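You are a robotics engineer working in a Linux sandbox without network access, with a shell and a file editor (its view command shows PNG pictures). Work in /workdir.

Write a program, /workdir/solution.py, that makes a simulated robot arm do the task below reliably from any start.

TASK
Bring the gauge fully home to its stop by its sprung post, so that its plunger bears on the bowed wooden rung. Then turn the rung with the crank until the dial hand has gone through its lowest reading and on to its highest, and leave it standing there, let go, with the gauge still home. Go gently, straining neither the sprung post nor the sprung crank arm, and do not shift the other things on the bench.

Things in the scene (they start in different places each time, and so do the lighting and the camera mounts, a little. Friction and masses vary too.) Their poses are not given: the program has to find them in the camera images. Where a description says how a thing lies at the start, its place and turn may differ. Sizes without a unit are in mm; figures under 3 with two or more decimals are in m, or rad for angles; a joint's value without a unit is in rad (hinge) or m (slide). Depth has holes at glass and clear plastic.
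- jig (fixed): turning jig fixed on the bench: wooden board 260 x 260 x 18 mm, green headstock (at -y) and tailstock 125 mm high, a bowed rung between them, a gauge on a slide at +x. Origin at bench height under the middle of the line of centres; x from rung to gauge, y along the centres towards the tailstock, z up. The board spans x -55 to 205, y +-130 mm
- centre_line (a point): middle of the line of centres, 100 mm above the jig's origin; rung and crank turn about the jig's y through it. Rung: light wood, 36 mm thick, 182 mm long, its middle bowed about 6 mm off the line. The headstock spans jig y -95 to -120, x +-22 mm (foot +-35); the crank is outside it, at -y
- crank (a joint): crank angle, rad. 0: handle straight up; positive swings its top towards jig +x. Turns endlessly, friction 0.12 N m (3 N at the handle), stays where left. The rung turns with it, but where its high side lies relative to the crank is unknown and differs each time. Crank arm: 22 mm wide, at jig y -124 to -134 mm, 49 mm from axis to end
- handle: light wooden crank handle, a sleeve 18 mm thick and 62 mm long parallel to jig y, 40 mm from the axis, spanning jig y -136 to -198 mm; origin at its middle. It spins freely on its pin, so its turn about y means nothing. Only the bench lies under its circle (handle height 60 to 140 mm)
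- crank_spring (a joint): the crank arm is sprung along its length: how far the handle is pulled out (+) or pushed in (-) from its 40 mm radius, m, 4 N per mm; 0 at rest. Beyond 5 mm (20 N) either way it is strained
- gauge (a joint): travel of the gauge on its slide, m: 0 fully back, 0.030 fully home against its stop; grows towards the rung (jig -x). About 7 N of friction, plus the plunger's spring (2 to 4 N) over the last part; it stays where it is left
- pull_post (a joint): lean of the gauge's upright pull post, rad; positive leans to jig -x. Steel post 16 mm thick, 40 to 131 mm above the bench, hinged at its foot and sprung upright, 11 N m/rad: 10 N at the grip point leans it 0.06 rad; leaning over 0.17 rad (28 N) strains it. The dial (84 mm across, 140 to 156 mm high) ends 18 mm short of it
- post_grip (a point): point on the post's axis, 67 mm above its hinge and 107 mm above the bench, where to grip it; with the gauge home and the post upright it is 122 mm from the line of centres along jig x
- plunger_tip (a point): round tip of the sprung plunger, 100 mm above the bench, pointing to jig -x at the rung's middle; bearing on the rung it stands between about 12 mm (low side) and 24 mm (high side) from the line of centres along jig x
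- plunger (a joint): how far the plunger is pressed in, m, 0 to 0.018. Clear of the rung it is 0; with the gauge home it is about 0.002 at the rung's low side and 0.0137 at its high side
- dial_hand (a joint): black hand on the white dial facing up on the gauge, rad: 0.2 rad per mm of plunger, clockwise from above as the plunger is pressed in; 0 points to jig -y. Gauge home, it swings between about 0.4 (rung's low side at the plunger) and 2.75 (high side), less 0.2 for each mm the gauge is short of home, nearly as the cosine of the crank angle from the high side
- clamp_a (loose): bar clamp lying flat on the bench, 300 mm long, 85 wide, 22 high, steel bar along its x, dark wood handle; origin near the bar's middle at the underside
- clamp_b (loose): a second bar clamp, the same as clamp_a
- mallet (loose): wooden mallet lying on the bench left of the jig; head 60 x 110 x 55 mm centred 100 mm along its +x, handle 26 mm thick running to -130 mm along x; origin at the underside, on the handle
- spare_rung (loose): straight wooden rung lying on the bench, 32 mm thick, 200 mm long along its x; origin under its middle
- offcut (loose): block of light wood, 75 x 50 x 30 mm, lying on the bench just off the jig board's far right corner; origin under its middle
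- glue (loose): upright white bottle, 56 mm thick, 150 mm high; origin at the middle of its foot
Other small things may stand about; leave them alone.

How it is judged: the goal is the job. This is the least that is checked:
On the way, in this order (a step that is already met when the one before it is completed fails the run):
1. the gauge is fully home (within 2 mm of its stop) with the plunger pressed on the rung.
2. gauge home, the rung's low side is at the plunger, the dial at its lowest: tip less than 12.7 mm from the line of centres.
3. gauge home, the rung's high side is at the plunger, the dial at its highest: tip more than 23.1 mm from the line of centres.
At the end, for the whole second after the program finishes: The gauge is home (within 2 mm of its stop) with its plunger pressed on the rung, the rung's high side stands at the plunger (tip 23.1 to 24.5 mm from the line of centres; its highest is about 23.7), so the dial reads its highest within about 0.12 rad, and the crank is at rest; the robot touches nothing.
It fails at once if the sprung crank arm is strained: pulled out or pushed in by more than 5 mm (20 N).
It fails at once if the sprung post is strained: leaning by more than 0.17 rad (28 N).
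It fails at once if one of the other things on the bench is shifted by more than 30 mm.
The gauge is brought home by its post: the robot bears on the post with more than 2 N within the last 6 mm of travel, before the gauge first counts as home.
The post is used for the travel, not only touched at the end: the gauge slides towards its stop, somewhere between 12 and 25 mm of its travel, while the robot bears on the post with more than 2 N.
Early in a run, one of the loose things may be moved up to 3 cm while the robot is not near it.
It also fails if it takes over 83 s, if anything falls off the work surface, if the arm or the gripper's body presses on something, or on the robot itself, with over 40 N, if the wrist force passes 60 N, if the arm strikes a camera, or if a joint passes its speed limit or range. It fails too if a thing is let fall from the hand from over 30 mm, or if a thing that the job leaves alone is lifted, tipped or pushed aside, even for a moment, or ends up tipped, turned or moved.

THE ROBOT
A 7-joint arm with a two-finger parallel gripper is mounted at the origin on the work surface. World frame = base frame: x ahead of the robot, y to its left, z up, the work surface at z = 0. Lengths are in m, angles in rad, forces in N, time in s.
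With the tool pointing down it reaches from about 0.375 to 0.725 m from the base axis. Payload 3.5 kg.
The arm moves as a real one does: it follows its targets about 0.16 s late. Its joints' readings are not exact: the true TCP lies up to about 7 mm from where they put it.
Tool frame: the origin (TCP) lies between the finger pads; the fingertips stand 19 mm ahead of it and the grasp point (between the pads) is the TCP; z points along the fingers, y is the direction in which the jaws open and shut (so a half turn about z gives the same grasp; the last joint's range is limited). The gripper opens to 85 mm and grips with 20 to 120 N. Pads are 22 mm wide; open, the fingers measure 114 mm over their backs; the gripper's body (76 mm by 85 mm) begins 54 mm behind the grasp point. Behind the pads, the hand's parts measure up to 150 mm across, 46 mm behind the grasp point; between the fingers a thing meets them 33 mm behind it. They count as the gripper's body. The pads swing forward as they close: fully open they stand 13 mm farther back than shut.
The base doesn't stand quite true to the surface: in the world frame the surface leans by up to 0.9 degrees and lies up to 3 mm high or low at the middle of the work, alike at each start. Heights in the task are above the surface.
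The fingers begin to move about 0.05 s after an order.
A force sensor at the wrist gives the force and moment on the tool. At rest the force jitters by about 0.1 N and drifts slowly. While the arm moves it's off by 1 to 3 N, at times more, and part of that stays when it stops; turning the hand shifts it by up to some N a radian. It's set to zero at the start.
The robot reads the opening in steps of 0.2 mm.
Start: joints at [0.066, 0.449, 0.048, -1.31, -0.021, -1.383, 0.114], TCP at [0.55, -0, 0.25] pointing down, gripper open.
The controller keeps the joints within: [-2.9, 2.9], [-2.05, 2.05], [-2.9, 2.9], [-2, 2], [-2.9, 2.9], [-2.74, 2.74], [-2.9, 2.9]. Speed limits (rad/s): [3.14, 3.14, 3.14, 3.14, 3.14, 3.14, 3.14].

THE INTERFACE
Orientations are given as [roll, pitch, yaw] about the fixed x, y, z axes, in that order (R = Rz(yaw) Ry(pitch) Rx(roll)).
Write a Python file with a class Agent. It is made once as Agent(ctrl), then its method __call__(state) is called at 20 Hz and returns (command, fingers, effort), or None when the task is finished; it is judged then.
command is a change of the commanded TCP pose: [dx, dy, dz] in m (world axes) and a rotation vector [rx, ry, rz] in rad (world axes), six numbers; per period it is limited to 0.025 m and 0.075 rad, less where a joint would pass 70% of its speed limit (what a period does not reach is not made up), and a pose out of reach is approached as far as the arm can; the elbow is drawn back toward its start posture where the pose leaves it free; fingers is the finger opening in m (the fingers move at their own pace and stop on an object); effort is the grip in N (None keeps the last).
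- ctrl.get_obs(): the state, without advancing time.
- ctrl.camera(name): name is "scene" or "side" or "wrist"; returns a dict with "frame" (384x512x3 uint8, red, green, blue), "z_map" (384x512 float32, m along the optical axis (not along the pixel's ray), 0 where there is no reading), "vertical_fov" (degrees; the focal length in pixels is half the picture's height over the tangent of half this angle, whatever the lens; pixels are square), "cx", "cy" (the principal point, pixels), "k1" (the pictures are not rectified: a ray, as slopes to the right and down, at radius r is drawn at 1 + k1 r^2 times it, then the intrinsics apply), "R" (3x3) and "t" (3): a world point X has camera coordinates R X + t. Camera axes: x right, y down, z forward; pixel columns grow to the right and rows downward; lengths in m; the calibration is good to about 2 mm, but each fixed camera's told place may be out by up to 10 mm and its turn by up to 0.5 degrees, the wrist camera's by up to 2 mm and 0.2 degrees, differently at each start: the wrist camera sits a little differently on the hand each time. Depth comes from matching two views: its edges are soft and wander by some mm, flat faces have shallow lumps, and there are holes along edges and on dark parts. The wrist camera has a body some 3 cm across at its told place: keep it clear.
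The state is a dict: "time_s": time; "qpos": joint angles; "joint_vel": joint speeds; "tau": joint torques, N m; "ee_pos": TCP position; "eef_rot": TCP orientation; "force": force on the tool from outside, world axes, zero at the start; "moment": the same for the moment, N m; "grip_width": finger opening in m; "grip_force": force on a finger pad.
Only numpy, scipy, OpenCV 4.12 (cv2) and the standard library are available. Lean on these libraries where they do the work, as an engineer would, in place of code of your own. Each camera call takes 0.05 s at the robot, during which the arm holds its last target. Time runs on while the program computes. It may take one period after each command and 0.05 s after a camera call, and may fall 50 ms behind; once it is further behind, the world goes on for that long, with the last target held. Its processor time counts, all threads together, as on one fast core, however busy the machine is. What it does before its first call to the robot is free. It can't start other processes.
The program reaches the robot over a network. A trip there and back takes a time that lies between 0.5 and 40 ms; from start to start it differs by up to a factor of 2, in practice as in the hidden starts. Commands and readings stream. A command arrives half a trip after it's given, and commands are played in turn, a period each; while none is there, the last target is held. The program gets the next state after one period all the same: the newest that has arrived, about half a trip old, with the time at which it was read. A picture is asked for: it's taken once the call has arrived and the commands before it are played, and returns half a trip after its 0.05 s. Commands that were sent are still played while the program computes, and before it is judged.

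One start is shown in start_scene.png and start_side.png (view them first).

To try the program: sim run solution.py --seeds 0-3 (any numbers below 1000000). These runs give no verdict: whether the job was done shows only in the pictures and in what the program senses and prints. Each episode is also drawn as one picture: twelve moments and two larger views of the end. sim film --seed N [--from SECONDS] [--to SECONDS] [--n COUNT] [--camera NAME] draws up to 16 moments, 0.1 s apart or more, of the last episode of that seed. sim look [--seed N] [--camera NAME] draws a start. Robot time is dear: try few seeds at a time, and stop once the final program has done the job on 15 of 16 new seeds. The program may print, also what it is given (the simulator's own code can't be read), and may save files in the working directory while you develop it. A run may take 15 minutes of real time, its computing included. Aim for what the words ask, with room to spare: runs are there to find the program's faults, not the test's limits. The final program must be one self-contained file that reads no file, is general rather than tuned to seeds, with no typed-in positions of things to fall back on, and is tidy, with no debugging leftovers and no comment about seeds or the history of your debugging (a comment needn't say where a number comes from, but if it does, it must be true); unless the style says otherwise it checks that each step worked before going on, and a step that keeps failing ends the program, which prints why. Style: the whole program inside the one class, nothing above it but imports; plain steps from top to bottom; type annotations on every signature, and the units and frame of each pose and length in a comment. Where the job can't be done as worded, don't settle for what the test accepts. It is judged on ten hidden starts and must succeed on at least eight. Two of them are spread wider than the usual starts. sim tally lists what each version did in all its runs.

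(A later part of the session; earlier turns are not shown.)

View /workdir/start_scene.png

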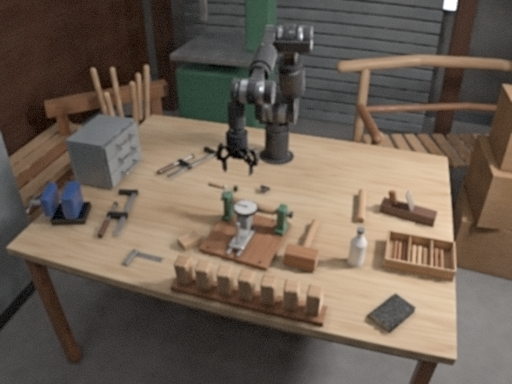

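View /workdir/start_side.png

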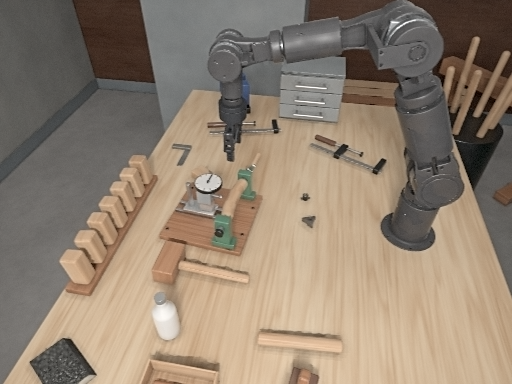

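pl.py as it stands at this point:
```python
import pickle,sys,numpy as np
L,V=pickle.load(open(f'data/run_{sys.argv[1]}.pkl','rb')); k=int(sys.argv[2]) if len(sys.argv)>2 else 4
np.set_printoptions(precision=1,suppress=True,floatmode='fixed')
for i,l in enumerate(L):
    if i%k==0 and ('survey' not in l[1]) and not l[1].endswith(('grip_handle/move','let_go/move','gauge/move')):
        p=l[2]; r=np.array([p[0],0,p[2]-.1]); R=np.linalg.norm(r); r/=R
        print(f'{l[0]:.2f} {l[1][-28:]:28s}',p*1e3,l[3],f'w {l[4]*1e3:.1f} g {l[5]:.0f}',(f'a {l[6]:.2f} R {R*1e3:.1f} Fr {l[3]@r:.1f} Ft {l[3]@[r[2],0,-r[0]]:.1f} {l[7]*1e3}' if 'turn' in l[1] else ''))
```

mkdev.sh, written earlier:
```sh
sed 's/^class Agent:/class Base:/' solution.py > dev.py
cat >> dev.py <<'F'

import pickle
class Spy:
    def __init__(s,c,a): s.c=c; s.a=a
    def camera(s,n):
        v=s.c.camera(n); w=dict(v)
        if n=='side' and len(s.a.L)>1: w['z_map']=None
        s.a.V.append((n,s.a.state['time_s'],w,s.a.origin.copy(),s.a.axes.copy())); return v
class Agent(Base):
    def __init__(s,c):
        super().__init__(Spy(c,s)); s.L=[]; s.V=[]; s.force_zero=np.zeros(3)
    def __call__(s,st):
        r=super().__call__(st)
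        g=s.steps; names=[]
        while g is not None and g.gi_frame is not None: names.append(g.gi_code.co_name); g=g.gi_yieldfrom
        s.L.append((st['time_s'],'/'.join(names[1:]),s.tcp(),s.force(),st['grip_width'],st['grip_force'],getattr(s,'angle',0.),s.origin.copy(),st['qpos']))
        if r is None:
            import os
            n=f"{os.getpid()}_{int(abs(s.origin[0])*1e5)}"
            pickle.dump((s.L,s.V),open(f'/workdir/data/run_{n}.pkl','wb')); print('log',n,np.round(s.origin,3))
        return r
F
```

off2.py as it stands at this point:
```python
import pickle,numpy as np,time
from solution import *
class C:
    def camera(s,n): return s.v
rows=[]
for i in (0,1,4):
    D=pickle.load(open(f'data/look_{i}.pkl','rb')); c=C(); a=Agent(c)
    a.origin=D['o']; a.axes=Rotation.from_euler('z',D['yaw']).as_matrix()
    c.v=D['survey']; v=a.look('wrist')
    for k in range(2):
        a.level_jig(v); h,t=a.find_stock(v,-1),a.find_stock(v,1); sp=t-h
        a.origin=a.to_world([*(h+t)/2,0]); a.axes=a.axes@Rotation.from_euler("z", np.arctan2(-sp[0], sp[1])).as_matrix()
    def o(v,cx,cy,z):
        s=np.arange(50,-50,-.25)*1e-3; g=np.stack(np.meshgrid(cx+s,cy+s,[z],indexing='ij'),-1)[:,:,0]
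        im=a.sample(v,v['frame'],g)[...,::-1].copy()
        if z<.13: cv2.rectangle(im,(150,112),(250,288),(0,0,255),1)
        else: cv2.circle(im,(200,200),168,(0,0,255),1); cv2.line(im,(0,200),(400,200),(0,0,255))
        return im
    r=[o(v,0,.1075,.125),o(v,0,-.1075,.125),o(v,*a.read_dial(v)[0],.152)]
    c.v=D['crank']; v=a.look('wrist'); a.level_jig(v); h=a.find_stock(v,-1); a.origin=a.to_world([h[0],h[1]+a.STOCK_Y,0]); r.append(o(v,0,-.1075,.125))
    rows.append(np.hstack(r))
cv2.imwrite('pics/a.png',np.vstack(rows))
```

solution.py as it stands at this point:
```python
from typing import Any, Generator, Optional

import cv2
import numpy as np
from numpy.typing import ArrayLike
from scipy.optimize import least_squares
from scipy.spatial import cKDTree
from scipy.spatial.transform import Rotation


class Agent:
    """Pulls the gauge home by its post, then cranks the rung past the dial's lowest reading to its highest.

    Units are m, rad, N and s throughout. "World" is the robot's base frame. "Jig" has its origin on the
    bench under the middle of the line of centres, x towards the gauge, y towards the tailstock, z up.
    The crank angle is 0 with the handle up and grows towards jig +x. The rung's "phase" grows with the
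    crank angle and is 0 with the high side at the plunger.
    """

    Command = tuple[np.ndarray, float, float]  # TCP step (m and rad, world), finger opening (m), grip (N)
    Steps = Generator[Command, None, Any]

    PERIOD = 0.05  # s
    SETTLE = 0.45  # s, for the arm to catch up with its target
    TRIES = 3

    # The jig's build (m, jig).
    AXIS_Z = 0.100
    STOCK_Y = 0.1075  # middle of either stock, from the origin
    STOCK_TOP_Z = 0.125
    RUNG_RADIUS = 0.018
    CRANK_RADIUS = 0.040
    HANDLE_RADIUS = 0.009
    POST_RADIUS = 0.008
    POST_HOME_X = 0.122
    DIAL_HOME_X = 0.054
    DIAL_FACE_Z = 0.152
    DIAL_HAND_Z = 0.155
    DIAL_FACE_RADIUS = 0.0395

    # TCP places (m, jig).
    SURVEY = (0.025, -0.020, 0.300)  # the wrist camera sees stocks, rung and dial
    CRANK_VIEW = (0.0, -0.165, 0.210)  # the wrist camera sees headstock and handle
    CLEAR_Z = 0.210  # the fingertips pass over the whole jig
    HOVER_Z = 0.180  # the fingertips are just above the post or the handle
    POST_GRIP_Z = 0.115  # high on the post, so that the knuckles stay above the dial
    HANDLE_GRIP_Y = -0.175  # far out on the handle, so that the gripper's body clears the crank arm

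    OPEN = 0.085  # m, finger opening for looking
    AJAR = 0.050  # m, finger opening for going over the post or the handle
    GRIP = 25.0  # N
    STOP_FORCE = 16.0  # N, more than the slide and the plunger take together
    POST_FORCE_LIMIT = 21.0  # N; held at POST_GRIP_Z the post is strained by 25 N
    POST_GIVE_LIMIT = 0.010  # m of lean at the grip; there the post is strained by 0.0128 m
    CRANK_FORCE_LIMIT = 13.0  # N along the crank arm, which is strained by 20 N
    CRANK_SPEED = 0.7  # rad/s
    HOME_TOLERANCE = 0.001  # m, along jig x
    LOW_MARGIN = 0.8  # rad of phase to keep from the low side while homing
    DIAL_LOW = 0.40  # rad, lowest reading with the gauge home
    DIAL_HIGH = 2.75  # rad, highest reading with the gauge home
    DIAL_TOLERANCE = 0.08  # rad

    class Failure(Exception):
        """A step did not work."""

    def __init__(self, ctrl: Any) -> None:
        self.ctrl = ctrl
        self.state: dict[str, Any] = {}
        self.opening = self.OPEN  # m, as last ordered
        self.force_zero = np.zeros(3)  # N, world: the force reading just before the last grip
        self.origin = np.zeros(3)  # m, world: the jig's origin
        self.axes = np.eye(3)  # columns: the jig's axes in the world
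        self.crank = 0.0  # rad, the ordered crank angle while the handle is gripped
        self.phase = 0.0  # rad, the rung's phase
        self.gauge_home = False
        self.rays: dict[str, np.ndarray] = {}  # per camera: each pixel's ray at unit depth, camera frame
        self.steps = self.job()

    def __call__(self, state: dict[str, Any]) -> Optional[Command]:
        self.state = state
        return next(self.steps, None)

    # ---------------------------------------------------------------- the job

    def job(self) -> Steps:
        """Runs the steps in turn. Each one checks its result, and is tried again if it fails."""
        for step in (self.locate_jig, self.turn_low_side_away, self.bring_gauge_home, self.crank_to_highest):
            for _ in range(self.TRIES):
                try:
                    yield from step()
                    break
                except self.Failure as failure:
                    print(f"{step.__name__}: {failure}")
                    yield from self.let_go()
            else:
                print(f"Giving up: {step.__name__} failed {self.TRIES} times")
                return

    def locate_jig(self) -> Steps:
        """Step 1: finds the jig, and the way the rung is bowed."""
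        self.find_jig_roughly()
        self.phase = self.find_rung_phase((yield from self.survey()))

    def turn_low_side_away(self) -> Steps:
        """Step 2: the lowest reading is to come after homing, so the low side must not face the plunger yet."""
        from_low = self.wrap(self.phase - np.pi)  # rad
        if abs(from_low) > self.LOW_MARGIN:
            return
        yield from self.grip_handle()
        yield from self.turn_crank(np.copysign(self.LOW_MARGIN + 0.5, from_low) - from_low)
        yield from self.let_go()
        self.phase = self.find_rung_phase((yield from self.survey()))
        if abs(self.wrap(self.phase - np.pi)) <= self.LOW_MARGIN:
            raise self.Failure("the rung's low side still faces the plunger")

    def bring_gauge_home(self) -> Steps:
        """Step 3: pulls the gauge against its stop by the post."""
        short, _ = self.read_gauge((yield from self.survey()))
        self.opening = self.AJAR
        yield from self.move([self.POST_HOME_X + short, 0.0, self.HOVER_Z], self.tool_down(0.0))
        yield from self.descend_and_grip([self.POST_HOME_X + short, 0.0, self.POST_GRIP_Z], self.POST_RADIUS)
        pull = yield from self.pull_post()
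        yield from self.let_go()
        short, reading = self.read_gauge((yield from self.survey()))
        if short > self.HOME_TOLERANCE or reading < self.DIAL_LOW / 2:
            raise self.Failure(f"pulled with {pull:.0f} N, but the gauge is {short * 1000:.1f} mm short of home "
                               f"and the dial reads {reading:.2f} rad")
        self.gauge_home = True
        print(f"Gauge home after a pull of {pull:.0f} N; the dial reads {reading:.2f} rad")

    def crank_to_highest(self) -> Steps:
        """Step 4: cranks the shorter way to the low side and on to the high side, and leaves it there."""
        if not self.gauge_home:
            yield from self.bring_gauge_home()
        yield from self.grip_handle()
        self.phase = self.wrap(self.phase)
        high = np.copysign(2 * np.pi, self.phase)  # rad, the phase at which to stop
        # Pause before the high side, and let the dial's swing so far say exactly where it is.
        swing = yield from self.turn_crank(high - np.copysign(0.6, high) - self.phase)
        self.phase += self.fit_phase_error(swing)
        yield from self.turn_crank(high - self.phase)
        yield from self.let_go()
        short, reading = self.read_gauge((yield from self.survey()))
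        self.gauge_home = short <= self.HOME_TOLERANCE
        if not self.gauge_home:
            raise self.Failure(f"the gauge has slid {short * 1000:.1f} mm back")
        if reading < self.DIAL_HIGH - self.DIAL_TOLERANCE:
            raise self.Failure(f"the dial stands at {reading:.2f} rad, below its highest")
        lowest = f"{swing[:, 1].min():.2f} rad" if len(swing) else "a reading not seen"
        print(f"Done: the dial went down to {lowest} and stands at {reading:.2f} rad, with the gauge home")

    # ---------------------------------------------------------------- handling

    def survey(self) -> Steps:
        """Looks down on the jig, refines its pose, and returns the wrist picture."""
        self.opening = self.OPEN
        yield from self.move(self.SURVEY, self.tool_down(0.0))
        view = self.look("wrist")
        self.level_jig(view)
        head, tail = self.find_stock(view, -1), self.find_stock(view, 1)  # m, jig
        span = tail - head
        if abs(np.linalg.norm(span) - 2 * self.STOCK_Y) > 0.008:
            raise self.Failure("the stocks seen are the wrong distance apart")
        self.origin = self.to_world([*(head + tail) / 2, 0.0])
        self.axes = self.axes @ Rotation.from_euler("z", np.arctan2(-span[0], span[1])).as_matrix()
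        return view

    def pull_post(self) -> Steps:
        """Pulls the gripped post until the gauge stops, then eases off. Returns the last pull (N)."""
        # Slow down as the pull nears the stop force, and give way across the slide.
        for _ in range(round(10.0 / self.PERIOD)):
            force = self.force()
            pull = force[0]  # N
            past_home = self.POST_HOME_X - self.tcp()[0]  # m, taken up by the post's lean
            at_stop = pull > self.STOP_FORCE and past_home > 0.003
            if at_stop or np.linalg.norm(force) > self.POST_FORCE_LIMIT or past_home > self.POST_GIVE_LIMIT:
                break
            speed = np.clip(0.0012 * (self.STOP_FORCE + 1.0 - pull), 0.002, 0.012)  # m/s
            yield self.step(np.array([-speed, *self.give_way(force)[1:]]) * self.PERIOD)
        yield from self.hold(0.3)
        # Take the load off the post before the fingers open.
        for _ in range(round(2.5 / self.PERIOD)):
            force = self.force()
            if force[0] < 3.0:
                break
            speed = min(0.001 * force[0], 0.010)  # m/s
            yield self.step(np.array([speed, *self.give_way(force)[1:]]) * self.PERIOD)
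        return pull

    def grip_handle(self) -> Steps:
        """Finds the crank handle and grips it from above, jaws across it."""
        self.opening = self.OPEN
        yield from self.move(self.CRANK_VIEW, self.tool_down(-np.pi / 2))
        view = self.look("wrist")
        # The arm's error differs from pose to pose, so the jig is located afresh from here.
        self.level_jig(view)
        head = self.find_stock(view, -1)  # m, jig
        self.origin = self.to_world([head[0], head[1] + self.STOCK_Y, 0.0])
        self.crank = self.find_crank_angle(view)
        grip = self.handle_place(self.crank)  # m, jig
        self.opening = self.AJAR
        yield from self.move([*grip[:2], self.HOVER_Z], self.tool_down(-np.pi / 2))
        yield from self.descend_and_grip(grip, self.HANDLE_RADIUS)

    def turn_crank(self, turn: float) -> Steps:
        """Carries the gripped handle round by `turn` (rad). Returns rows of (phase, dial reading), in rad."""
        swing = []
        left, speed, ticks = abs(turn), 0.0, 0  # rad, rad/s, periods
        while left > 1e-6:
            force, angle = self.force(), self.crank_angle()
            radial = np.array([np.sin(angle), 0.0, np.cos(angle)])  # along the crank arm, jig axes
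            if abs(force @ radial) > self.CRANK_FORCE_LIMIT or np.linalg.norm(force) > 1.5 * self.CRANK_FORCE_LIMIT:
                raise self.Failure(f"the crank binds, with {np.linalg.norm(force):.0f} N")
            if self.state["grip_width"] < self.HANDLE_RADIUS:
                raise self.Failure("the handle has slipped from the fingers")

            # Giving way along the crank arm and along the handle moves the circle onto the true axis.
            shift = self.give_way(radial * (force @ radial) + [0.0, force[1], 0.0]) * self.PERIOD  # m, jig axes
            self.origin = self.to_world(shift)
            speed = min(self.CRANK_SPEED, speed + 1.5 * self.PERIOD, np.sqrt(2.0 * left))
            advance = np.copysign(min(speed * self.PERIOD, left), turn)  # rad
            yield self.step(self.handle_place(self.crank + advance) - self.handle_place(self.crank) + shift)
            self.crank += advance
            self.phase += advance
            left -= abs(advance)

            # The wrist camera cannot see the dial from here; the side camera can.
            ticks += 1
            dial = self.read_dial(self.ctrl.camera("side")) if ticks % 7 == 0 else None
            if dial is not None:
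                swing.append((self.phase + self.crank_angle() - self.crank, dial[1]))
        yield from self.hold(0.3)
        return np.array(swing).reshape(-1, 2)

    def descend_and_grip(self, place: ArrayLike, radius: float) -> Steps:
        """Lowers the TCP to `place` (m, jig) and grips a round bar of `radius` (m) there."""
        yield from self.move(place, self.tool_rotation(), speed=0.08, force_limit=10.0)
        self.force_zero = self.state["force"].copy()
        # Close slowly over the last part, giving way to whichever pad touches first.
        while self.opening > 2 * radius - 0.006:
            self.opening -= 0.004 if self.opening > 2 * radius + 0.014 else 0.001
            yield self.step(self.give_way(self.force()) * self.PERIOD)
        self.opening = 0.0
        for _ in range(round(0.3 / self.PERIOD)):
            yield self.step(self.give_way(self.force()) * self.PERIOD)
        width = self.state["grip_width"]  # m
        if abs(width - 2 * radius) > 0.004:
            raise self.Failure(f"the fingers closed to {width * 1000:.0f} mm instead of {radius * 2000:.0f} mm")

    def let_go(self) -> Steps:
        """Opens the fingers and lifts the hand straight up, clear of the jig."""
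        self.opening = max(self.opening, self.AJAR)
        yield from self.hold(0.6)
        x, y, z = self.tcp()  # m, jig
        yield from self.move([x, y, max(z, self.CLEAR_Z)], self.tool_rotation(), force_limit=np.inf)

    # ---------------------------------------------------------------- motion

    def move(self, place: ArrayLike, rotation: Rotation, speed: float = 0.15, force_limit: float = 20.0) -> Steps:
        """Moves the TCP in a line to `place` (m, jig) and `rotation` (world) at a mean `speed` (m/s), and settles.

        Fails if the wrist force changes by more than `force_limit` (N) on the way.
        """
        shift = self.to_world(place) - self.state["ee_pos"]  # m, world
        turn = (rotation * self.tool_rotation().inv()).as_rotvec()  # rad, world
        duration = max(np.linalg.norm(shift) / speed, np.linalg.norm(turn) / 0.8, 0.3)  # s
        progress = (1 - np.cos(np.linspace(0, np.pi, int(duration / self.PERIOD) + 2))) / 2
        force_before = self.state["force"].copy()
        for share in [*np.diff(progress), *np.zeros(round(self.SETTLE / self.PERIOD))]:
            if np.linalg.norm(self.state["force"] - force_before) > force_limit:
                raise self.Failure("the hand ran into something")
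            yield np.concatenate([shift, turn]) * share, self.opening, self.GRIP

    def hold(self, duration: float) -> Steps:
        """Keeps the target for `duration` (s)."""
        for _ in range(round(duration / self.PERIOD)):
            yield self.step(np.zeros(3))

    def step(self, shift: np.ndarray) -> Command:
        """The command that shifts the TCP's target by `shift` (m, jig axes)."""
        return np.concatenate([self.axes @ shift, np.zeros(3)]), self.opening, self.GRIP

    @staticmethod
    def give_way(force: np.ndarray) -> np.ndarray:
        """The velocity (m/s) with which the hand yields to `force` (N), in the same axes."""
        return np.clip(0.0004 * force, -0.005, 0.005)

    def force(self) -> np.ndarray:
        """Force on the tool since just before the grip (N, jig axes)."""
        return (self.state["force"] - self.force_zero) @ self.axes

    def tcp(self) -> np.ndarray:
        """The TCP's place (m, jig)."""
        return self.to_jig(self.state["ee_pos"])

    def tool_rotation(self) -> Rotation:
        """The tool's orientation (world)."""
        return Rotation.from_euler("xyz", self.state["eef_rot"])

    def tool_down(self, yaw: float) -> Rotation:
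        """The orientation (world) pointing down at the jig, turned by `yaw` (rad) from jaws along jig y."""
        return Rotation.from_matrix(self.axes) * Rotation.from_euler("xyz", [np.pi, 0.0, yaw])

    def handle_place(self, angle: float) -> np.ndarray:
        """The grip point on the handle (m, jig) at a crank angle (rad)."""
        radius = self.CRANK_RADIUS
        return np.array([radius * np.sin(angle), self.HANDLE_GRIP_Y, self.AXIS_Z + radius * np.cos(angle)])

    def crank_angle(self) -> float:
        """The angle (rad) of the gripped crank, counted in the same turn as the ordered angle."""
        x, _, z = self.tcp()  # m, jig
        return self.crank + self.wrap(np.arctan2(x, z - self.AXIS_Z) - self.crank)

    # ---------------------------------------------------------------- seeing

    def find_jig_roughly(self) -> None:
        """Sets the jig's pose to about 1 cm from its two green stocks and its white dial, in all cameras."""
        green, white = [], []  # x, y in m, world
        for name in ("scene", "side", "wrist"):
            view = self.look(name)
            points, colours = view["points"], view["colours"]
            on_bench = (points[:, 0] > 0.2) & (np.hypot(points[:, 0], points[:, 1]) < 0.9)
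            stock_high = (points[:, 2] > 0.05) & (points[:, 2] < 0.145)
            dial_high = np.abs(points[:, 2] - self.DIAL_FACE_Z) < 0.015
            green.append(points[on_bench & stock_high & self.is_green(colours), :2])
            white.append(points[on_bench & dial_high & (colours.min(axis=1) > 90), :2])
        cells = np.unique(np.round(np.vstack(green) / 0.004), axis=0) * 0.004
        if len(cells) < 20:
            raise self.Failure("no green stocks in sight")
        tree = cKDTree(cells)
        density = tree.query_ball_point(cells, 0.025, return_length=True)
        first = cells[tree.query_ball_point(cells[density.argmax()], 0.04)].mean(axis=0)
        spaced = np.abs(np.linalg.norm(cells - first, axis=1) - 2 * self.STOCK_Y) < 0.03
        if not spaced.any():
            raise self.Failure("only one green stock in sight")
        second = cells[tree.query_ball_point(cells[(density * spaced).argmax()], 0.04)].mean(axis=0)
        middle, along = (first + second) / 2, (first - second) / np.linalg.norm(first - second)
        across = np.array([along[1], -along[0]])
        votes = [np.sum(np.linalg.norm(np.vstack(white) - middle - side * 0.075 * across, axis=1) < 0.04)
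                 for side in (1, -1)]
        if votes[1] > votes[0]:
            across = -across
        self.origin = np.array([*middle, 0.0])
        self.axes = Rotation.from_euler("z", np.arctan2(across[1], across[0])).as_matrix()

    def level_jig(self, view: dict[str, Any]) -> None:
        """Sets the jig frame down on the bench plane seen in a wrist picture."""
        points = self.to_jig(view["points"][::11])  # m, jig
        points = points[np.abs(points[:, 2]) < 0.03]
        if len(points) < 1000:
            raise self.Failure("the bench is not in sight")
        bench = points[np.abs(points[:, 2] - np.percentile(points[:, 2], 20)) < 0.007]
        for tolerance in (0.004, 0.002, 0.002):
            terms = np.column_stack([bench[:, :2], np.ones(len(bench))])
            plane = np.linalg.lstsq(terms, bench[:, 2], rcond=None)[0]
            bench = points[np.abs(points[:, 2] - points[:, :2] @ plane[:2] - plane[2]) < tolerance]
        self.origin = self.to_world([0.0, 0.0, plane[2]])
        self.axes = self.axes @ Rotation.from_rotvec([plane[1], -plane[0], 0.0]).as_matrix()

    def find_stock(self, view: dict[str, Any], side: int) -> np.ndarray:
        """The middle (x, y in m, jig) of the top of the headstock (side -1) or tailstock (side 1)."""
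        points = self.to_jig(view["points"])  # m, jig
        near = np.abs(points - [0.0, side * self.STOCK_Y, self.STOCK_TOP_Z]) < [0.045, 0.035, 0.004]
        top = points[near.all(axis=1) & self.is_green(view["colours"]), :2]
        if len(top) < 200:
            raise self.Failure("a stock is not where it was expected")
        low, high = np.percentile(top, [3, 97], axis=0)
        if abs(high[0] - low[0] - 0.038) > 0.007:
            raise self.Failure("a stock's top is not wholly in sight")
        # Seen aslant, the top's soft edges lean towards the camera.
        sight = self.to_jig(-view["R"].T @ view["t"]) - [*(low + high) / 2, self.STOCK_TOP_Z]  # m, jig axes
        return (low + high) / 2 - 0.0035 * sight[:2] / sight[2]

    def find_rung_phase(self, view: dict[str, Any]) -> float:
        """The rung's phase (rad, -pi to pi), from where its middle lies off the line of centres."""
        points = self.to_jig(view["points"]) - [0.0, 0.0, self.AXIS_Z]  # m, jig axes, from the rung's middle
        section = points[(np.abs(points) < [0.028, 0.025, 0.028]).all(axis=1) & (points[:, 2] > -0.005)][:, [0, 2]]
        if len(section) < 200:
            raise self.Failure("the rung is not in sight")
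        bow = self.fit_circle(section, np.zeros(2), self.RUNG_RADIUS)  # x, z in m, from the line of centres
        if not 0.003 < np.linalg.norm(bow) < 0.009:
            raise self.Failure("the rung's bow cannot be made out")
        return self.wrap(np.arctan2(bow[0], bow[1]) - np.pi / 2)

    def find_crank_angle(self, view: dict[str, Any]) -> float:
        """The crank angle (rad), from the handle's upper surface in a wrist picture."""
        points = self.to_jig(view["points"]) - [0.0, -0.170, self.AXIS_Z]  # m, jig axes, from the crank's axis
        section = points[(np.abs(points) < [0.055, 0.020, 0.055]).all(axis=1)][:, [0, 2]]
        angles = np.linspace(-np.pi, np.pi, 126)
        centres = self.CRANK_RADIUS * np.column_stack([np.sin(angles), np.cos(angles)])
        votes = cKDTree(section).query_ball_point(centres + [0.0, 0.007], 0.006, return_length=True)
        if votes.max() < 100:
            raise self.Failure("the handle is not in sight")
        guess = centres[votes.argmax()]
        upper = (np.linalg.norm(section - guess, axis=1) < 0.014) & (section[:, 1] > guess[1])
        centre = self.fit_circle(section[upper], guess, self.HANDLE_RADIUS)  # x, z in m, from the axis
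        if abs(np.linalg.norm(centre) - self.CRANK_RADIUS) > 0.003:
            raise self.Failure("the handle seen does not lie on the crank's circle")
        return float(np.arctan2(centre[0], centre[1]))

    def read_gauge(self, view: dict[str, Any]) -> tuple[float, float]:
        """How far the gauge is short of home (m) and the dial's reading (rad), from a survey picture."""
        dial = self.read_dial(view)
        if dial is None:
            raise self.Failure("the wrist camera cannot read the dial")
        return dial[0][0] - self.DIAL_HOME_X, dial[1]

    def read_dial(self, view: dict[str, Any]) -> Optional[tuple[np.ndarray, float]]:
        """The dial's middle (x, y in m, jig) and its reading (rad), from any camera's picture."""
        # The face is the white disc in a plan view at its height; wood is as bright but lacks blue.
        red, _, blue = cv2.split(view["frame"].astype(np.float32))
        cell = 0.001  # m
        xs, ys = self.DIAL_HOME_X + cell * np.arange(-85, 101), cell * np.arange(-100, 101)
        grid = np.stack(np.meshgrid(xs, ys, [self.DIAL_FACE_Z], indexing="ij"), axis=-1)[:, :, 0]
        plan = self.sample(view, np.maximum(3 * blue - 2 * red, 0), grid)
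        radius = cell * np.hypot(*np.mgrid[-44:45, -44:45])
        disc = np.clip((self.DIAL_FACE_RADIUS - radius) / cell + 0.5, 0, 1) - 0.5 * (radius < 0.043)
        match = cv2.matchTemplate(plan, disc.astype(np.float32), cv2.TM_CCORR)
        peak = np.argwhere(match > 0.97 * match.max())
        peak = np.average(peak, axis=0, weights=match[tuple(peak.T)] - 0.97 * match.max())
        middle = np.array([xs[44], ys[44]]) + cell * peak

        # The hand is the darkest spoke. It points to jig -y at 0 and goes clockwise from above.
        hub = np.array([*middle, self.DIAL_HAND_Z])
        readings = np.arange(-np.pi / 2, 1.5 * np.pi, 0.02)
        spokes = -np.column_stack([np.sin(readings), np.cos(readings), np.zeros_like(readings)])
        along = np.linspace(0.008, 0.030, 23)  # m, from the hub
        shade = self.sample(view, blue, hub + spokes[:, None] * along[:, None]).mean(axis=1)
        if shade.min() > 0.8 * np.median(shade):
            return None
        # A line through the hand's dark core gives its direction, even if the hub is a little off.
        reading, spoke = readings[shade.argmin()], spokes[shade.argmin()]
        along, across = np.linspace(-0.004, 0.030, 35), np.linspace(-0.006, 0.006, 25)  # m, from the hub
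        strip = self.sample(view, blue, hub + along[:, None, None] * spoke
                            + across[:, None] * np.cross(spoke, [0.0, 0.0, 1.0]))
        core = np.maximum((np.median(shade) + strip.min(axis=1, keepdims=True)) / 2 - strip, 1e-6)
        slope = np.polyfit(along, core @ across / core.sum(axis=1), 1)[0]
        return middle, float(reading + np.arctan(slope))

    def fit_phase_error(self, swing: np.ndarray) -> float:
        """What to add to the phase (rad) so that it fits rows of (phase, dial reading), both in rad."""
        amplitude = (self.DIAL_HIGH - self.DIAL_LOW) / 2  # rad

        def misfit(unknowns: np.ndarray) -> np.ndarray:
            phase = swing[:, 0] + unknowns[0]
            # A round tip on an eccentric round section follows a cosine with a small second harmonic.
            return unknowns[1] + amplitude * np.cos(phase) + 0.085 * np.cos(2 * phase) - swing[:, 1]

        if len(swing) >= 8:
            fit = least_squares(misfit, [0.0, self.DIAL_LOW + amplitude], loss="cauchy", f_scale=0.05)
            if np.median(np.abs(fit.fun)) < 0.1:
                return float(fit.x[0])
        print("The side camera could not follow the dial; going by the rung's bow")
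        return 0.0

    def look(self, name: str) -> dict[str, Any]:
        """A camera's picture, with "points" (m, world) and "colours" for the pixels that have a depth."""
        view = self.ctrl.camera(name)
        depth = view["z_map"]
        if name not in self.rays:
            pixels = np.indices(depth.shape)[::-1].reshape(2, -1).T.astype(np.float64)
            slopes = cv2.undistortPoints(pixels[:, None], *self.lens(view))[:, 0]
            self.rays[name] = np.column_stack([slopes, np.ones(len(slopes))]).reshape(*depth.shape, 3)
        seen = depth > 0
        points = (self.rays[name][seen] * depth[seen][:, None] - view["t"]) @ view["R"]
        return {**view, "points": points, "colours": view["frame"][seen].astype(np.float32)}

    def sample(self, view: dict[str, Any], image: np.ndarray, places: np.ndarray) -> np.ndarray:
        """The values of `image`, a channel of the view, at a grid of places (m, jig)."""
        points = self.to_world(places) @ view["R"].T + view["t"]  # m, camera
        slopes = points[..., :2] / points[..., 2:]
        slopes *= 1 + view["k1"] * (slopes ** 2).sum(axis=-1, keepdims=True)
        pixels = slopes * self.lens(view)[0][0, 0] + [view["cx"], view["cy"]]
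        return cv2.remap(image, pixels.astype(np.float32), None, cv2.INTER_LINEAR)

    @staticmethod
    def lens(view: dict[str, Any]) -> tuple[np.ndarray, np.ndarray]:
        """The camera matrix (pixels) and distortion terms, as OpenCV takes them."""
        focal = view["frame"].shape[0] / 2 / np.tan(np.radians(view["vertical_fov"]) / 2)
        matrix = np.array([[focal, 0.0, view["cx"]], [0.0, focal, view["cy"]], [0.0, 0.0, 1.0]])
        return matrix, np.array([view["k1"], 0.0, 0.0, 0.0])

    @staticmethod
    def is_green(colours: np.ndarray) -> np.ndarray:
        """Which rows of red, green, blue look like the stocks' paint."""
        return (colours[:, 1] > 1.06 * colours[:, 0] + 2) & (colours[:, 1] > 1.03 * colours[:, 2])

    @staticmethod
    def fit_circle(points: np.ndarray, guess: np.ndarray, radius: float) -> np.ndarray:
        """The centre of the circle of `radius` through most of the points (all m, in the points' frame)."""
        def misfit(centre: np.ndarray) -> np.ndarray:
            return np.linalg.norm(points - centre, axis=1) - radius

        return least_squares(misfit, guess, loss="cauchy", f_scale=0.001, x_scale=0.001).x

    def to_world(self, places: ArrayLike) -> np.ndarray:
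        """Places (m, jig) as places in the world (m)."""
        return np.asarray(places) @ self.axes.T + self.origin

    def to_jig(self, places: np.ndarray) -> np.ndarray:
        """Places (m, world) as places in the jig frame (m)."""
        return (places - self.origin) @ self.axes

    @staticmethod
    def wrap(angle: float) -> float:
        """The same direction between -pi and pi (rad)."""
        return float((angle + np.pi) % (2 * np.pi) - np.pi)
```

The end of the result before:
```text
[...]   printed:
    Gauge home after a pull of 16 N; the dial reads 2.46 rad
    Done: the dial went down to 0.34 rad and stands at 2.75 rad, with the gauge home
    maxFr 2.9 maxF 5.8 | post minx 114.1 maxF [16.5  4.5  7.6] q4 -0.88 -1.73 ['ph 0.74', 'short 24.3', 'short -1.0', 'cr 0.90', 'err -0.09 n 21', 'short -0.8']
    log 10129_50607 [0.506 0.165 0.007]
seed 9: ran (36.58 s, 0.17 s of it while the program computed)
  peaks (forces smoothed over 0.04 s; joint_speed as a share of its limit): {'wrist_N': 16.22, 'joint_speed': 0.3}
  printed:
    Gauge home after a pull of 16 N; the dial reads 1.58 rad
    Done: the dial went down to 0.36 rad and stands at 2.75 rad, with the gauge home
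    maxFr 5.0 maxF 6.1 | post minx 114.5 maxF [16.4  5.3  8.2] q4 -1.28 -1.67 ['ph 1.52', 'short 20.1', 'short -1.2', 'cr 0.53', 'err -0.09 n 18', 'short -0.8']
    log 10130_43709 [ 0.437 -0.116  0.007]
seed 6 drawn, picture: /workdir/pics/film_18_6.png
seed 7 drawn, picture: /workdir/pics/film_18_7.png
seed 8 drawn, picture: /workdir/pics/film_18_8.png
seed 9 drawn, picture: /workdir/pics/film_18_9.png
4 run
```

```bash
cd /workdir; python3 - <<'E'
s=open('solution.py').read()
s=s.replace("    POST_HOME_X = 0.122\n    DIAL_HOME_X = 0.054\n","    POST_HOME_X = 0.121  # where the survey picture shows it with the gauge home\n    DIAL_HOME_X = 0.053  # likewise\n")
s=s.replace("        peak = np.argwhere(match","        if match.max() <= 0:\n            return None\n        peak = np.argwhere(match")
s=s.replace("past_home > 0.003","past_home > 0.002")
s=s.replace("""        xs, ys = self.DIAL_HOME_X + cell * np.arange(-85, 101), cell * np.arange(-100, 101)
""","""        xs, ys = self.DIAL_HOME_X + cell * np.arange(-85, 101), cell * np.arange(-100, 101)  # m, jig
""").replace("        middle = np.array([xs[44], ys[44]]) + cell * peak\n","        middle = np.array([xs[44], ys[44]]) + cell * peak  # m, jig\n").replace("hub = np.array([*middle, self.DIAL_HAND_Z])\n","hub = np.array([*middle, self.DIAL_HAND_Z])  # m, jig\n")
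s=s.replace("        radius = cell * np.hypot(*np.mgrid[-44:45, -44:45])\n","        radius = cell * np.hypot(*np.mgrid[-44:45, -44:45])  # m, from the disc's middle\n")
s=s.replace("""        cells = np.unique(np.round(np.vstack(green) / 0.004), axis=0) * 0.004
""","""
        # The stocks are the two densest green patches that lie the right distance apart.
        cells = np.unique(np.round(np.vstack(green) / 0.004), axis=0) * 0.004  # x, y in m, world
""").replace("""        middle, along = (first""","""
        # Jig x points to the side on which the dial stands.
        middle, along = (first""")
open('solution.py','w').write(s)
E
sh mkdev.sh; sed 's/^class Agent(Base)/class Dev(Base)/' dev.py > fault.py; cat >> fault.py <<'E'
class Agent(Dev):
    def locate_jig(s):
        yield from super().locate_jig()
        yield from s.grip_handle(); yield from s.turn_crank(s.wrap(np.pi-0.2-s.phase)); yield from s.let_go()
        yield from super().locate_jig(); print('rigged, phase',s.phase,s.state['time_s'])
E
sed 's/^class Agent(Base)/class Dev(Base)/' dev.py > fault2.py; cat >> fault2.py <<'E'
class Agent(Dev):
    n=0;m=0
    def pull_post(s):
        s.n+=1; s.POST_GIVE_LIMIT=0.0015 if s.n==1 else Base.POST_GIVE_LIMIT
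        return (yield from super().pull_post())
    def fit_phase_error(s,v):
        s.m+=1; return super().fit_phase_error(v)+(0.5 if s.m==1 else 0)
E
sim run fault.py --seeds 0; sim run fault2.py --seeds 1
```

```text
seed 0: ran (61.98 s, 0.08 s of it while the program computed)
  peaks (forces smoothed over 0.04 s; joint_speed as a share of its limit): {'wrist_N': 17.05, 'joint_speed': 0.31}
  printed:
    rigged, phase 2.9090508314255006 14.5167
    Gauge home after a pull of 16 N; the dial reads 1.02 rad
    Done: the dial went down to 0.37 rad and stands at 2.75 rad, with the gauge home
    maxFr 5.3 maxF 6.5 | post minx 114.3 maxF [16.5  4.7  6.9] q4 -0.94 -1.78 ['ph 1.64', 'cr 0.75', 'ph 2.91', 'cr 2.08', 'ph 1.96', 'short 23.8', 'short 0.1', 'cr 1.03', 'err -0.02 n 16', 'short 0.3']
    log 19736_52590 [0.526 0.063 0.006]
seed 0 drawn, picture: /workdir/pics/film_19_0.png
1 run
seed 1: ran (58.16 s, 0.17 s of it while the program computed)
  peaks (forces smoothed over 0.04 s; joint_speed as a share of its limit): {'wrist_N': 11.26, 'joint_speed': 0.31}
  printed:
    Gauge home after a pull of 11 N; the dial reads 2.41 rad
    crank_to_highest: the dial stands at 2.49 rad, below its highest
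    Done: the dial went down to 0.30 rad and stands at 2.69 rad, with the gauge home
    maxFr 4.2 maxF 7.7 | post minx 118.2 maxF [11.   3.2  6.4] q4 -0.99 -1.58 ['ph -0.60', 'short 21.7', 'short 0.5', 'cr -0.46', 'err -0.01 n 22', 'short 0.5', 'cr -0.35', 'err -0.51 n 24', 'short 0.5']
    log 21907_51321 [0.513 0.003 0.006]
seed 1 drawn, picture: /workdir/pics/film_20_1.png
1 run
```

```bash
cd /workdir; python3 - <<'E'
s=open('solution.py').read()
old=s[s.index("        self.gauge_home = short <= self.HOME_TOLERANCE\n"):s.index("        lowest = f")]
s=s.replace(old,'''        if short > self.HOME_TOLERANCE or reading < self.DIAL_HIGH - self.DIAL_TOLERANCE:
            # Even a small gap at the stop lowers the reading, so it is closed before the next try.
            self.gauge_home = short < self.HOME_TOLERANCE / 2
            raise self.Failure(f"the dial stands at {reading:.2f} rad, the gauge {short * 1000:.1f} mm short of home")
''')
open('solution.py','w').write(s)
E
sim run solution.py --seeds 102-109 | grep -v drawn
```

```text
seed 102: ran (38.1 s, 0.53 s of it while the program computed)
  peaks (forces smoothed over 0.04 s; joint_speed as a share of its limit): {'wrist_N': 16.64, 'joint_speed': 0.3}
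  printed:
    Gauge home after a pull of 16 N; the dial reads 2.66 rad
    Done: the dial went down to 0.36 rad and stands at 2.75 rad, with the gauge home
seed 103: ran (39.83 s, 0.53 s of it while the program computed)
  peaks (forces smoothed over 0.04 s; joint_speed as a share of its limit): {'wrist_N': 16.49, 'joint_speed': 0.32}
  printed:
    Gauge home after a pull of 16 N; the dial reads 2.75 rad
    Done: the dial went down to 0.36 rad and stands at 2.74 rad, with the gauge home
seed 104: ran (39.01 s, 0.52 s of it while the program computed)
  peaks (forces smoothed over 0.04 s; joint_speed as a share of its limit): {'wrist_N': 17.01, 'joint_speed': 0.31}
  printed:
    Gauge home after a pull of 16 N; the dial reads 2.70 rad
    Done: the dial went down to 0.36 rad and stands at 2.75 rad, with the gauge home
seed 105: ran (36.6 s, 0.52 s of it while the program computed)
  peaks (forces smoothed over 0.04 s; joint_speed as a share of its limit): {'wrist_N': 16.44, 'joint_speed': 0.31}
  printed:
    Gauge home after a pull of 16 N; the dial reads 2.22 rad
    Done: the dial went down to 0.42 rad and stands at 2.76 rad, with the gauge home
seed 106: ran (42.55 s, 0.06 s of it while the program computed)
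  peaks (forces smoothed over 0.04 s; joint_speed as a share of its limit): {'wrist_N': 16.72, 'joint_speed': 0.15}
  printed:
    bring_gauge_home: pulled with 16 N, but the gauge is 1.2 mm short of home and the dial reads 2.70 rad
    bring_gauge_home: pulled with 16 N, but the gauge is 1.1 mm short of home and the dial reads 2.69 rad
    bring_gauge_home: pulled with 16 N, but the gauge is 1.3 mm short of home and the dial reads 2.69 rad
    Giving up: bring_gauge_home failed 3 times
seed 107: ran (36.66 s)
  peaks (forces smoothed over 0.04 s; joint_speed as a share of its limit): {'wrist_N': 16.66, 'joint_speed': 0.31}
  printed:
    Gauge home after a pull of 16 N; the dial reads 2.15 rad
    Done: the dial went down to 0.36 rad and stands at 2.75 rad, with the gauge home
seed 108: ran (35.16 s)
  peaks (forces smoothed over 0.04 s; joint_speed as a share of its limit): {'wrist_N': 16.23, 'joint_speed': 0.31}
  printed:
    Gauge home after a pull of 16 N; the dial reads 1.44 rad
    Done: the dial went down to 0.39 rad and stands at 2.76 rad, with the gauge home
seed 109: ran (38.06 s, 0.11 s of it while the program computed)
  peaks (forces smoothed over 0.04 s; joint_speed as a share of its limit): {'wrist_N': 16.48, 'joint_speed': 0.3}
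  printed:
    Gauge home after a pull of 16 N; the dial reads 2.63 rad
    Done: the dial went down to 0.36 rad and stands at 2.76 rad, with the gauge home
8 run
```

```bash
cd /workdir; sed -i 's/TRIES = 3/TRIES = 3/' solution.py; sh mkdev.sh; sed -i 's/    TRIES = 3/    TRIES = 1/' dev.py; rm -f data/x; sim run dev.py --seeds 106 | tee out.txt; N=$(grep -o 'log [0-9_]*' out.txt | cut -d' ' -f2); python3 pl.py $N 5 | grep pull_post
cat > off3.py <<'E'
import pickle,numpy as np,glob,sys,os
from solution import *
class C:
    def camera(s,n): return s.v
rows=[]
for fn in sorted(glob.glob('data/run_*.pkl'),key=os.path.getmtime):
    L,V=pickle.load(open(fn,'rb'))
    W=[v for v in V if v[0]=='wrist']
    _,t,vv,o,ax=W[-1]; c=C(); a=Agent(c); a.origin=o; a.axes=ax; c.v=vv; v=a.look('wrist')
    a.level_jig(v); h,t=a.find_stock(v,-1),a.find_stock(v,1); sp=t-h
    a.origin=a.to_world([*(h+t)/2,0]); a.axes=a.axes@Rotation.from_euler("z", np.arctan2(-sp[0], sp[1])).as_matrix()
    f=v['frame'].astype(np.float32); G=f[...,1]-f[...,0]; ed=[]
    for y in (.1075,-.1075):
        xs=np.arange(-.035,-.008,.0002); g=np.stack(np.meshgrid(xs,y+np.linspace(-.006,.006,13),[.125],indexing='ij'),-1)[:,:,0]
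        p=a.sample(v,G,g).mean(1); ed.append(xs[np.argmax(p>(p[:20].mean()+p[-20:].mean())/2)]*1e3)
    d=a.read_dial(v); P=a.to_jig(v['points']); dz=np.median(P[(np.linalg.norm(P[:,:2]-d[0],axis=1)<.03)&(P[:,2]>.14),2])
    print(fn[9:],np.round(d[0]*1e3,1),round(d[1],2),'edges',np.round(ed,1),'dial-edge %.1f'%(d[0][0]*1e3-np.mean(ed)),'dz %.1f'%(dz*1e3),'span %.1f'%(np.linalg.norm(sp)*1e3))
    def o(v,cx,cy,z):
        s=np.arange(50,-50,-.25)*1e-3; g=np.stack(np.meshgrid(cx+s,cy+s,[z],indexing='ij'),-1)[:,:,0]
        im=a.sample(v,v['frame'],g)[...,::-1].copy()
        if z<.13: cv2.rectangle(im,(150,112),(250,288),(0,0,255),1)
        else: cv2.circle(im,(200,200),168,(0,0,255),1)
        return im
    rows.append(np.hstack([o(v,0,.1075,.125),o(v,0,-.1075,.125),o(v,*d[0],.152)]))
cv2.imwrite('pics/a.png',np.vstack([rows[2],rows[-1]]))
E
python3 off3.py
```

View /workdir/pics/a.png

```text
seed 106: ran (17.81 s)
  peaks (forces smoothed over 0.04 s; joint_speed as a share of its limit): {'wrist_N': 16.04, 'joint_speed': 0.15}
  printed:
    bring_gauge_home: pulled with 16 N, but the gauge is 1.2 mm short of home and the dial reads 2.70 rad
    Giving up: bring_gauge_home failed 1 times
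    log 7614_49092 [ 0.491 -0.064  0.004]
seed 106 drawn, picture: /workdir/pics/film_29_106.png
1 run
6.79 bring_gauge_home/pull_post   [148.3  -2.0 114.5] [ 0.2 -3.1  1.0] w 15.5 g 25 
7.04 bring_gauge_home/pull_post   [147.4  -2.0 114.6] [ 6.0 -4.9 -1.9] w 15.5 g 25 
7.29 bring_gauge_home/pull_post   [144.9  -2.0 114.5] [ 6.8 -4.7 -1.9] w 15.5 g 25 
7.54 bring_gauge_home/pull_post   [142.2  -2.0 114.5] [ 7.0 -4.1 -1.4] w 15.5 g 25 
7.79 bring_gauge_home/pull_post   [139.3  -2.0 114.5] [ 7.5 -4.5 -0.8] w 15.5 g 25 
8.04 bring_gauge_home/pull_post   [136.5  -2.0 114.4] [ 7.3 -3.2 -0.2] w 15.5 g 25 
8.29 bring_gauge_home/pull_post   [133.7  -2.0 114.5] [ 8.0 -2.7 -0.5] w 15.5 g 25 
8.54 bring_gauge_home/pull_post   [131.4  -2.1 114.4] [ 9.2 -2.3 -1.3] w 15.5 g 25 
8.79 bring_gauge_home/pull_post   [129.3  -2.1 114.4] [ 9.7 -2.5 -0.9] w 15.5 g 25 
9.04 bring_gauge_home/pull_post   [127.1  -2.1 114.4] [ 9.6 -2.2 -0.8] w 15.5 g 25 
9.29 bring_gauge_home/pull_post   [125.0  -2.1 114.4] [10.0 -1.6 -0.7] w 15.5 g 25 
9.54 bring_gauge_home/pull_post   [123.0  -2.1 114.3] [10.4 -1.5 -0.4] w 15.5 g 25 
9.79 bring_gauge_home/pull_post   [121.1  -2.1 114.3] [10.7 -1.0 -0.6] w 15.5 g 25 
10.04 bring_gauge_home/pull_post   [119.4  -2.1 114.3] [11.6 -1.3 -0.5] w 15.5 g 25 
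10.29 bring_gauge_home/pull_post   [117.9  -2.1 114.3] [12.7 -1.2 -1.3] w 15.5 g 25 
10.54 bring_gauge_home/pull_post   [117.0  -2.1 114.2] [14.7 -1.8 -2.3] w 15.5 g 25 
10.79 bring_gauge_home/pull_post   [116.4  -2.1 114.2] [15.3 -1.7 -2.0] w 15.5 g 25 
11.04 ng_gauge_home/pull_post/hold [116.2  -2.0 114.2] [16.3 -2.0 -1.7] w 15.5 g 25 
11.29 bring_gauge_home/pull_post   [116.1  -2.1 114.2] [16.2 -1.9 -1.5] w 15.5 g 25 
11.54 bring_gauge_home/pull_post   [116.6  -2.0 114.3] [13.3 -2.2 -6.3] w 15.5 g 25 
11.79 bring_gauge_home/pull_post   [117.6  -2.1 114.2] [ 7.3 -1.2  0.9] w 15.5 g 26 
6842_47689.pkl [53.2 -0.5] 2.75 edges [-20.4 -20.4] dial-edge 73.6 dz 372.8 span 214.3
6840_53887.pkl [53.3  0.3] 2.75 edges [-20.6 -20.6] dial-edge 73.9 dz 372.2 span 215.3
10127_49100.pkl [53.2  0.1] 2.74 edges [-20.8 -20.8] dial-edge 74.0 dz 358.6 span 216.2
10125_49779.pkl [52.9  0.4] 2.75 edges [-20.2 -20.4] dial-edge 73.2 dz 356.3 span 214.9
10130_43709.pkl [53.2 -0.1] 2.75 edges [-19.8 -19.8] dial-edge 73.0 dz 358.7 span 214.9
10129_50607.pkl [53.2 -0.2] 2.75 edges [-20.4 -20.2] dial-edge 73.5 dz 353.2 span 214.2
19736_52590.pkl [53.3  0.4] 2.75 edges [-20.2 -20. ] dial-edge 73.4 dz 355.9 span 215.1
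21907_51321.pkl [53.5 -0.5] 2.69 edges [-20.4 -20.2] dial-edge 73.8 dz 359.5 span 215.2
7614_49092.pkl [54.2 -1.9] 2.7 edges [-18.6 -20.6] dial-edge 73.8 dz 358.0 span 218.2
```

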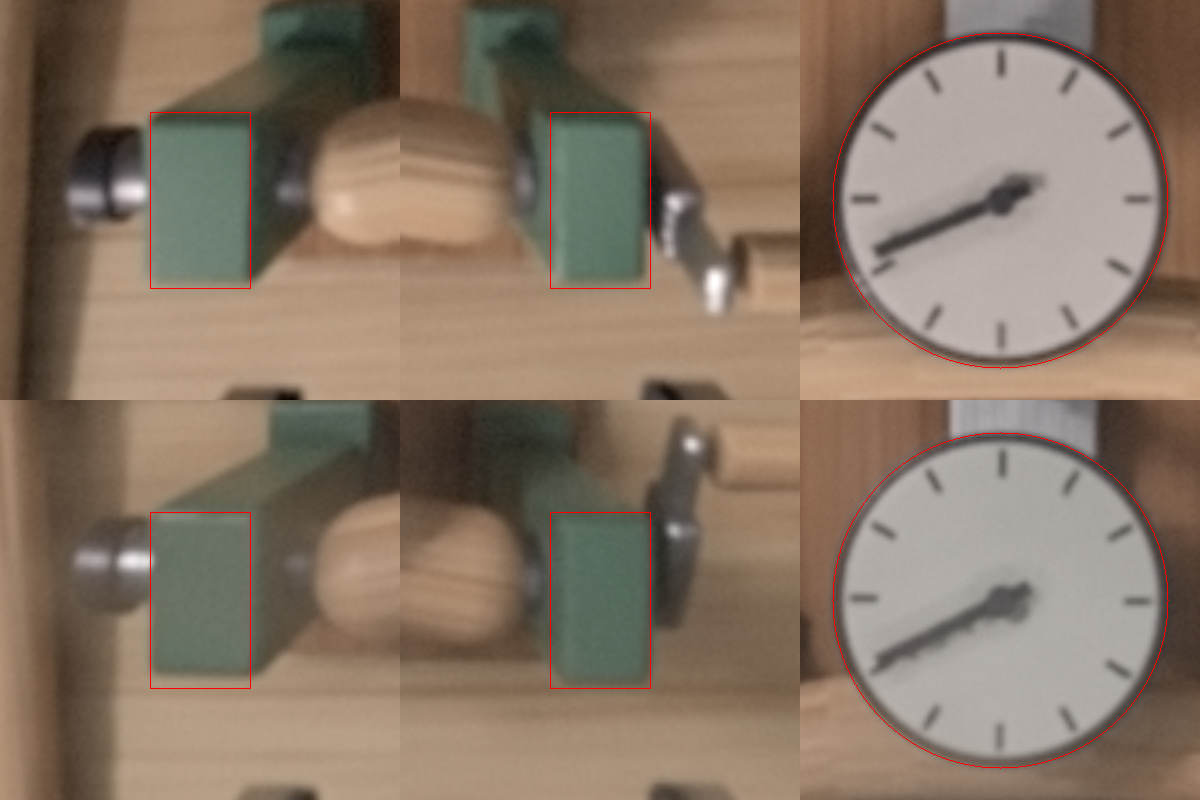

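```bash
cd /workdir; cat > off4.py <<'E'
import pickle,numpy as np,glob,os
from solution import *
class C:
    def camera(s,n): return s.v
rng=np.random.default_rng(0)
for fn in sorted(glob.glob('data/run_*.pkl'),key=os.path.getmtime):
    L,V=pickle.load(open(fn,'rb')); out=[]
    for _,t,vv,o,ax in [v for v in V if v[0]=='wrist'][1:]:
        c=C(); a=Agent(c); a.origin=o+[*rng.uniform(-.008,.008,2),0]; a.axes=ax; c.v=vv; v=a.look('wrist'); a.level_jig(v)
        if abs(vv['R'][0,1])>.7:
            h,t=a.find_stock(v,-1),a.find_stock(v,1); sp=t-h
            a.origin=a.to_world([*(h+t)/2,0]); a.axes=a.axes@Rotation.from_euler("z", np.arctan2(-sp[0], sp[1])).as_matrix()
            d=a.read_dial(v); out.append('[%.1f %.1f %.2f s%.1f]'%(*d[0]*1e3,d[1],np.linalg.norm(sp)*1e3))
        else:
            h=a.find_stock(v,-1); a.origin=a.to_world([h[0],h[1]+a.STOCK_Y,0]); f=a.fit_circle; r=[]
            a.fit_circle=lambda *k:(r.append(f(*k)),r[-1])[1]
            out.append('cr %.2f R %.1f dy %.1f'%(a.find_crank_angle(v),np.linalg.norm(r[0])*1e3,((a.origin-o)@ax)[1]*1e3))
    print(*out)
E
python3 off4.py; python3 - <<'E'
s=open('solution.py').read()
a=s.index("        top = points[near.all(axis=1) & self.is_green"); b=s.index("        if abs(high[0] - low[0] - 0.038)")
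s=s[:a]+'''        wood = view["colours"][:, 1] < 0.92 * view["colours"][:, 0]
        level = points[near.all(axis=1), :2]
        top = points[near.all(axis=1) & ~wood, :2]
        # Glare can wash the paint out, so the outline is taken from height alone, in a window that fits the top.
        for _ in range(4):
            if len(top) < 200:
                raise self.Failure("a stock is not where it was expected")
            top = level[(np.abs(level - top.mean(axis=0)) < [0.026, 0.015]).all(axis=1)]
        low, high = np.percentile(top, [3, 97], axis=0)
'''+s[b:]
a=s.index("    @staticmethod\n    def is_green"); b=s.index("    @staticmethod\n    def fit_circle")
s=s[:a]+s[b:]
s=s.replace('''            green.append(points[on_bench & stock_high & self.is_green(colours), :2])''','''            painted = (colours[:, 1] > 1.06 * colours[:, 0] + 2) & (colours[:, 1] > 1.03 * colours[:, 2])
            green.append(points[on_bench & stock_high & painted, :2])''')
s=s.replace("HOME_TOLERANCE = 0.001 ","HOME_TOLERANCE = 0.0015 ")
s=s.replace('''        if short > self.HOME_TOLERANCE or reading < self.DIAL_HIGH - self.DIAL_TOLERANCE:
            # Even a small gap at the stop lowers the reading, so it is closed before the next try.
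            self.gauge_home = short < self.HOME_TOLERANCE / 2
''','''        # The dial can only read this high with the high side at the plunger and the gauge within 0.4 mm of home.
        if reading < self.DIAL_HIGH - self.DIAL_TOLERANCE:
            self.gauge_home = short < 0.0005
''')
open('solution.py','w').write(s)
E
echo; python3 off4.py
```

```text
[79.3 -0.3 -0.01 s215.5] [53.4 -0.5 1.70 s214.7] cr -1.08 R 39.4 dy 0.5 [53.2 -0.5 2.75 s214.3]
[75.3 0.5 -0.00 s215.4] [53.1 0.2 2.75 s215.4] cr 0.25 R 40.0 dy 1.9 [53.3 0.3 2.75 s215.3]
[76.2 -0.0 -0.00 s216.5] [76.2 -0.1 -0.00 s215.7] [53.0 0.2 1.55 s216.0] cr 1.17 R 40.1 dy 2.9 [53.2 0.1 2.74 s216.2]
[82.5 0.5 -0.00 s215.1] [82.6 0.5 0.00 s214.1] [53.0 0.3 2.67 s214.7] cr -0.50 R 39.6 dy 2.1 [52.9 0.4 2.75 s214.9]
[74.3 -0.4 -0.01 s214.6] [74.1 -0.6 -0.01 s214.5] [52.8 -0.5 1.58 s214.2] cr 0.53 R 39.2 dy 1.7 [53.2 -0.1 2.75 s214.9]
[78.5 -0.5 0.01 s214.1] [78.3 -0.1 -0.00 s214.5] [53.0 -0.2 2.46 s214.3] cr 0.90 R 39.2 dy 1.3 [53.2 -0.2 2.75 s214.2]

[79.4 -0.3 -0.01 s215.3] [53.4 -0.4 1.70 s214.6] cr -1.07 R 39.3 dy 0.5 [53.2 -0.5 2.75 s214.2]
[75.0 1.0 -0.01 s215.1] [52.9 0.7 2.75 s214.9] cr 0.25 R 40.0 dy 2.8 [53.0 1.1 2.75 s214.8]
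[76.2 0.3 -0.01 s216.1] [75.9 -0.0 -0.00 s215.8] [53.0 0.2 1.55 s216.3] cr 1.17 R 40.4 dy 3.2 [53.0 0.7 2.74 s216.1]
[82.4 0.7 -0.00 s215.3] [82.4 0.6 -0.00 s214.5] [53.0 0.3 2.66 s215.1] cr -0.50 R 39.5 dy 2.1 [52.6 0.4 2.75 s215.2]
[74.5 0.1 -0.01 s214.1] [74.1 -0.3 -0.01 s214.1] [53.0 -0.2 1.58 s213.6] cr 0.53 R 39.2 dy 1.3 [53.3 0.3 2.75 s214.2]
[78.5 -0.2 0.00 s213.8] [78.4 -0.0 0.00 s214.2] [53.1 0.1 2.46 s213.8] cr 0.90 R 39.4 dy 1.6 [53.2 -0.1 2.75 s214.1]
Traceback (most recent call last):
  File "/workdir/off4.py", line 15, in <module>
    h=a.find_stock(v,-1); a.origin=a.to_world([h[0],h[1]+a.STOCK_Y,0]); f=a.fit_circle; r=[]
  File "/workdir/solution.py", line 372, in find_stock
    raise self.Failure("a stock's top is not wholly in sight")
solution.Agent.Failure: a stock's top is not wholly in sight
Traceback (most recent call last):
  File "/workdir/off4.py", line 15, in <module>
    h=a.find_stock(v,-1); a.origin=a.to_world([h[0],h[1]+a.STOCK_Y,0]); f=a.fit_circle; r=[]
  File "/workdir/solution.py", line 378, in find_stock
    raise self.Failure("a stock's top is not wholly in sight")
solution.Agent.Failure: a stock's top is not wholly in sight
```

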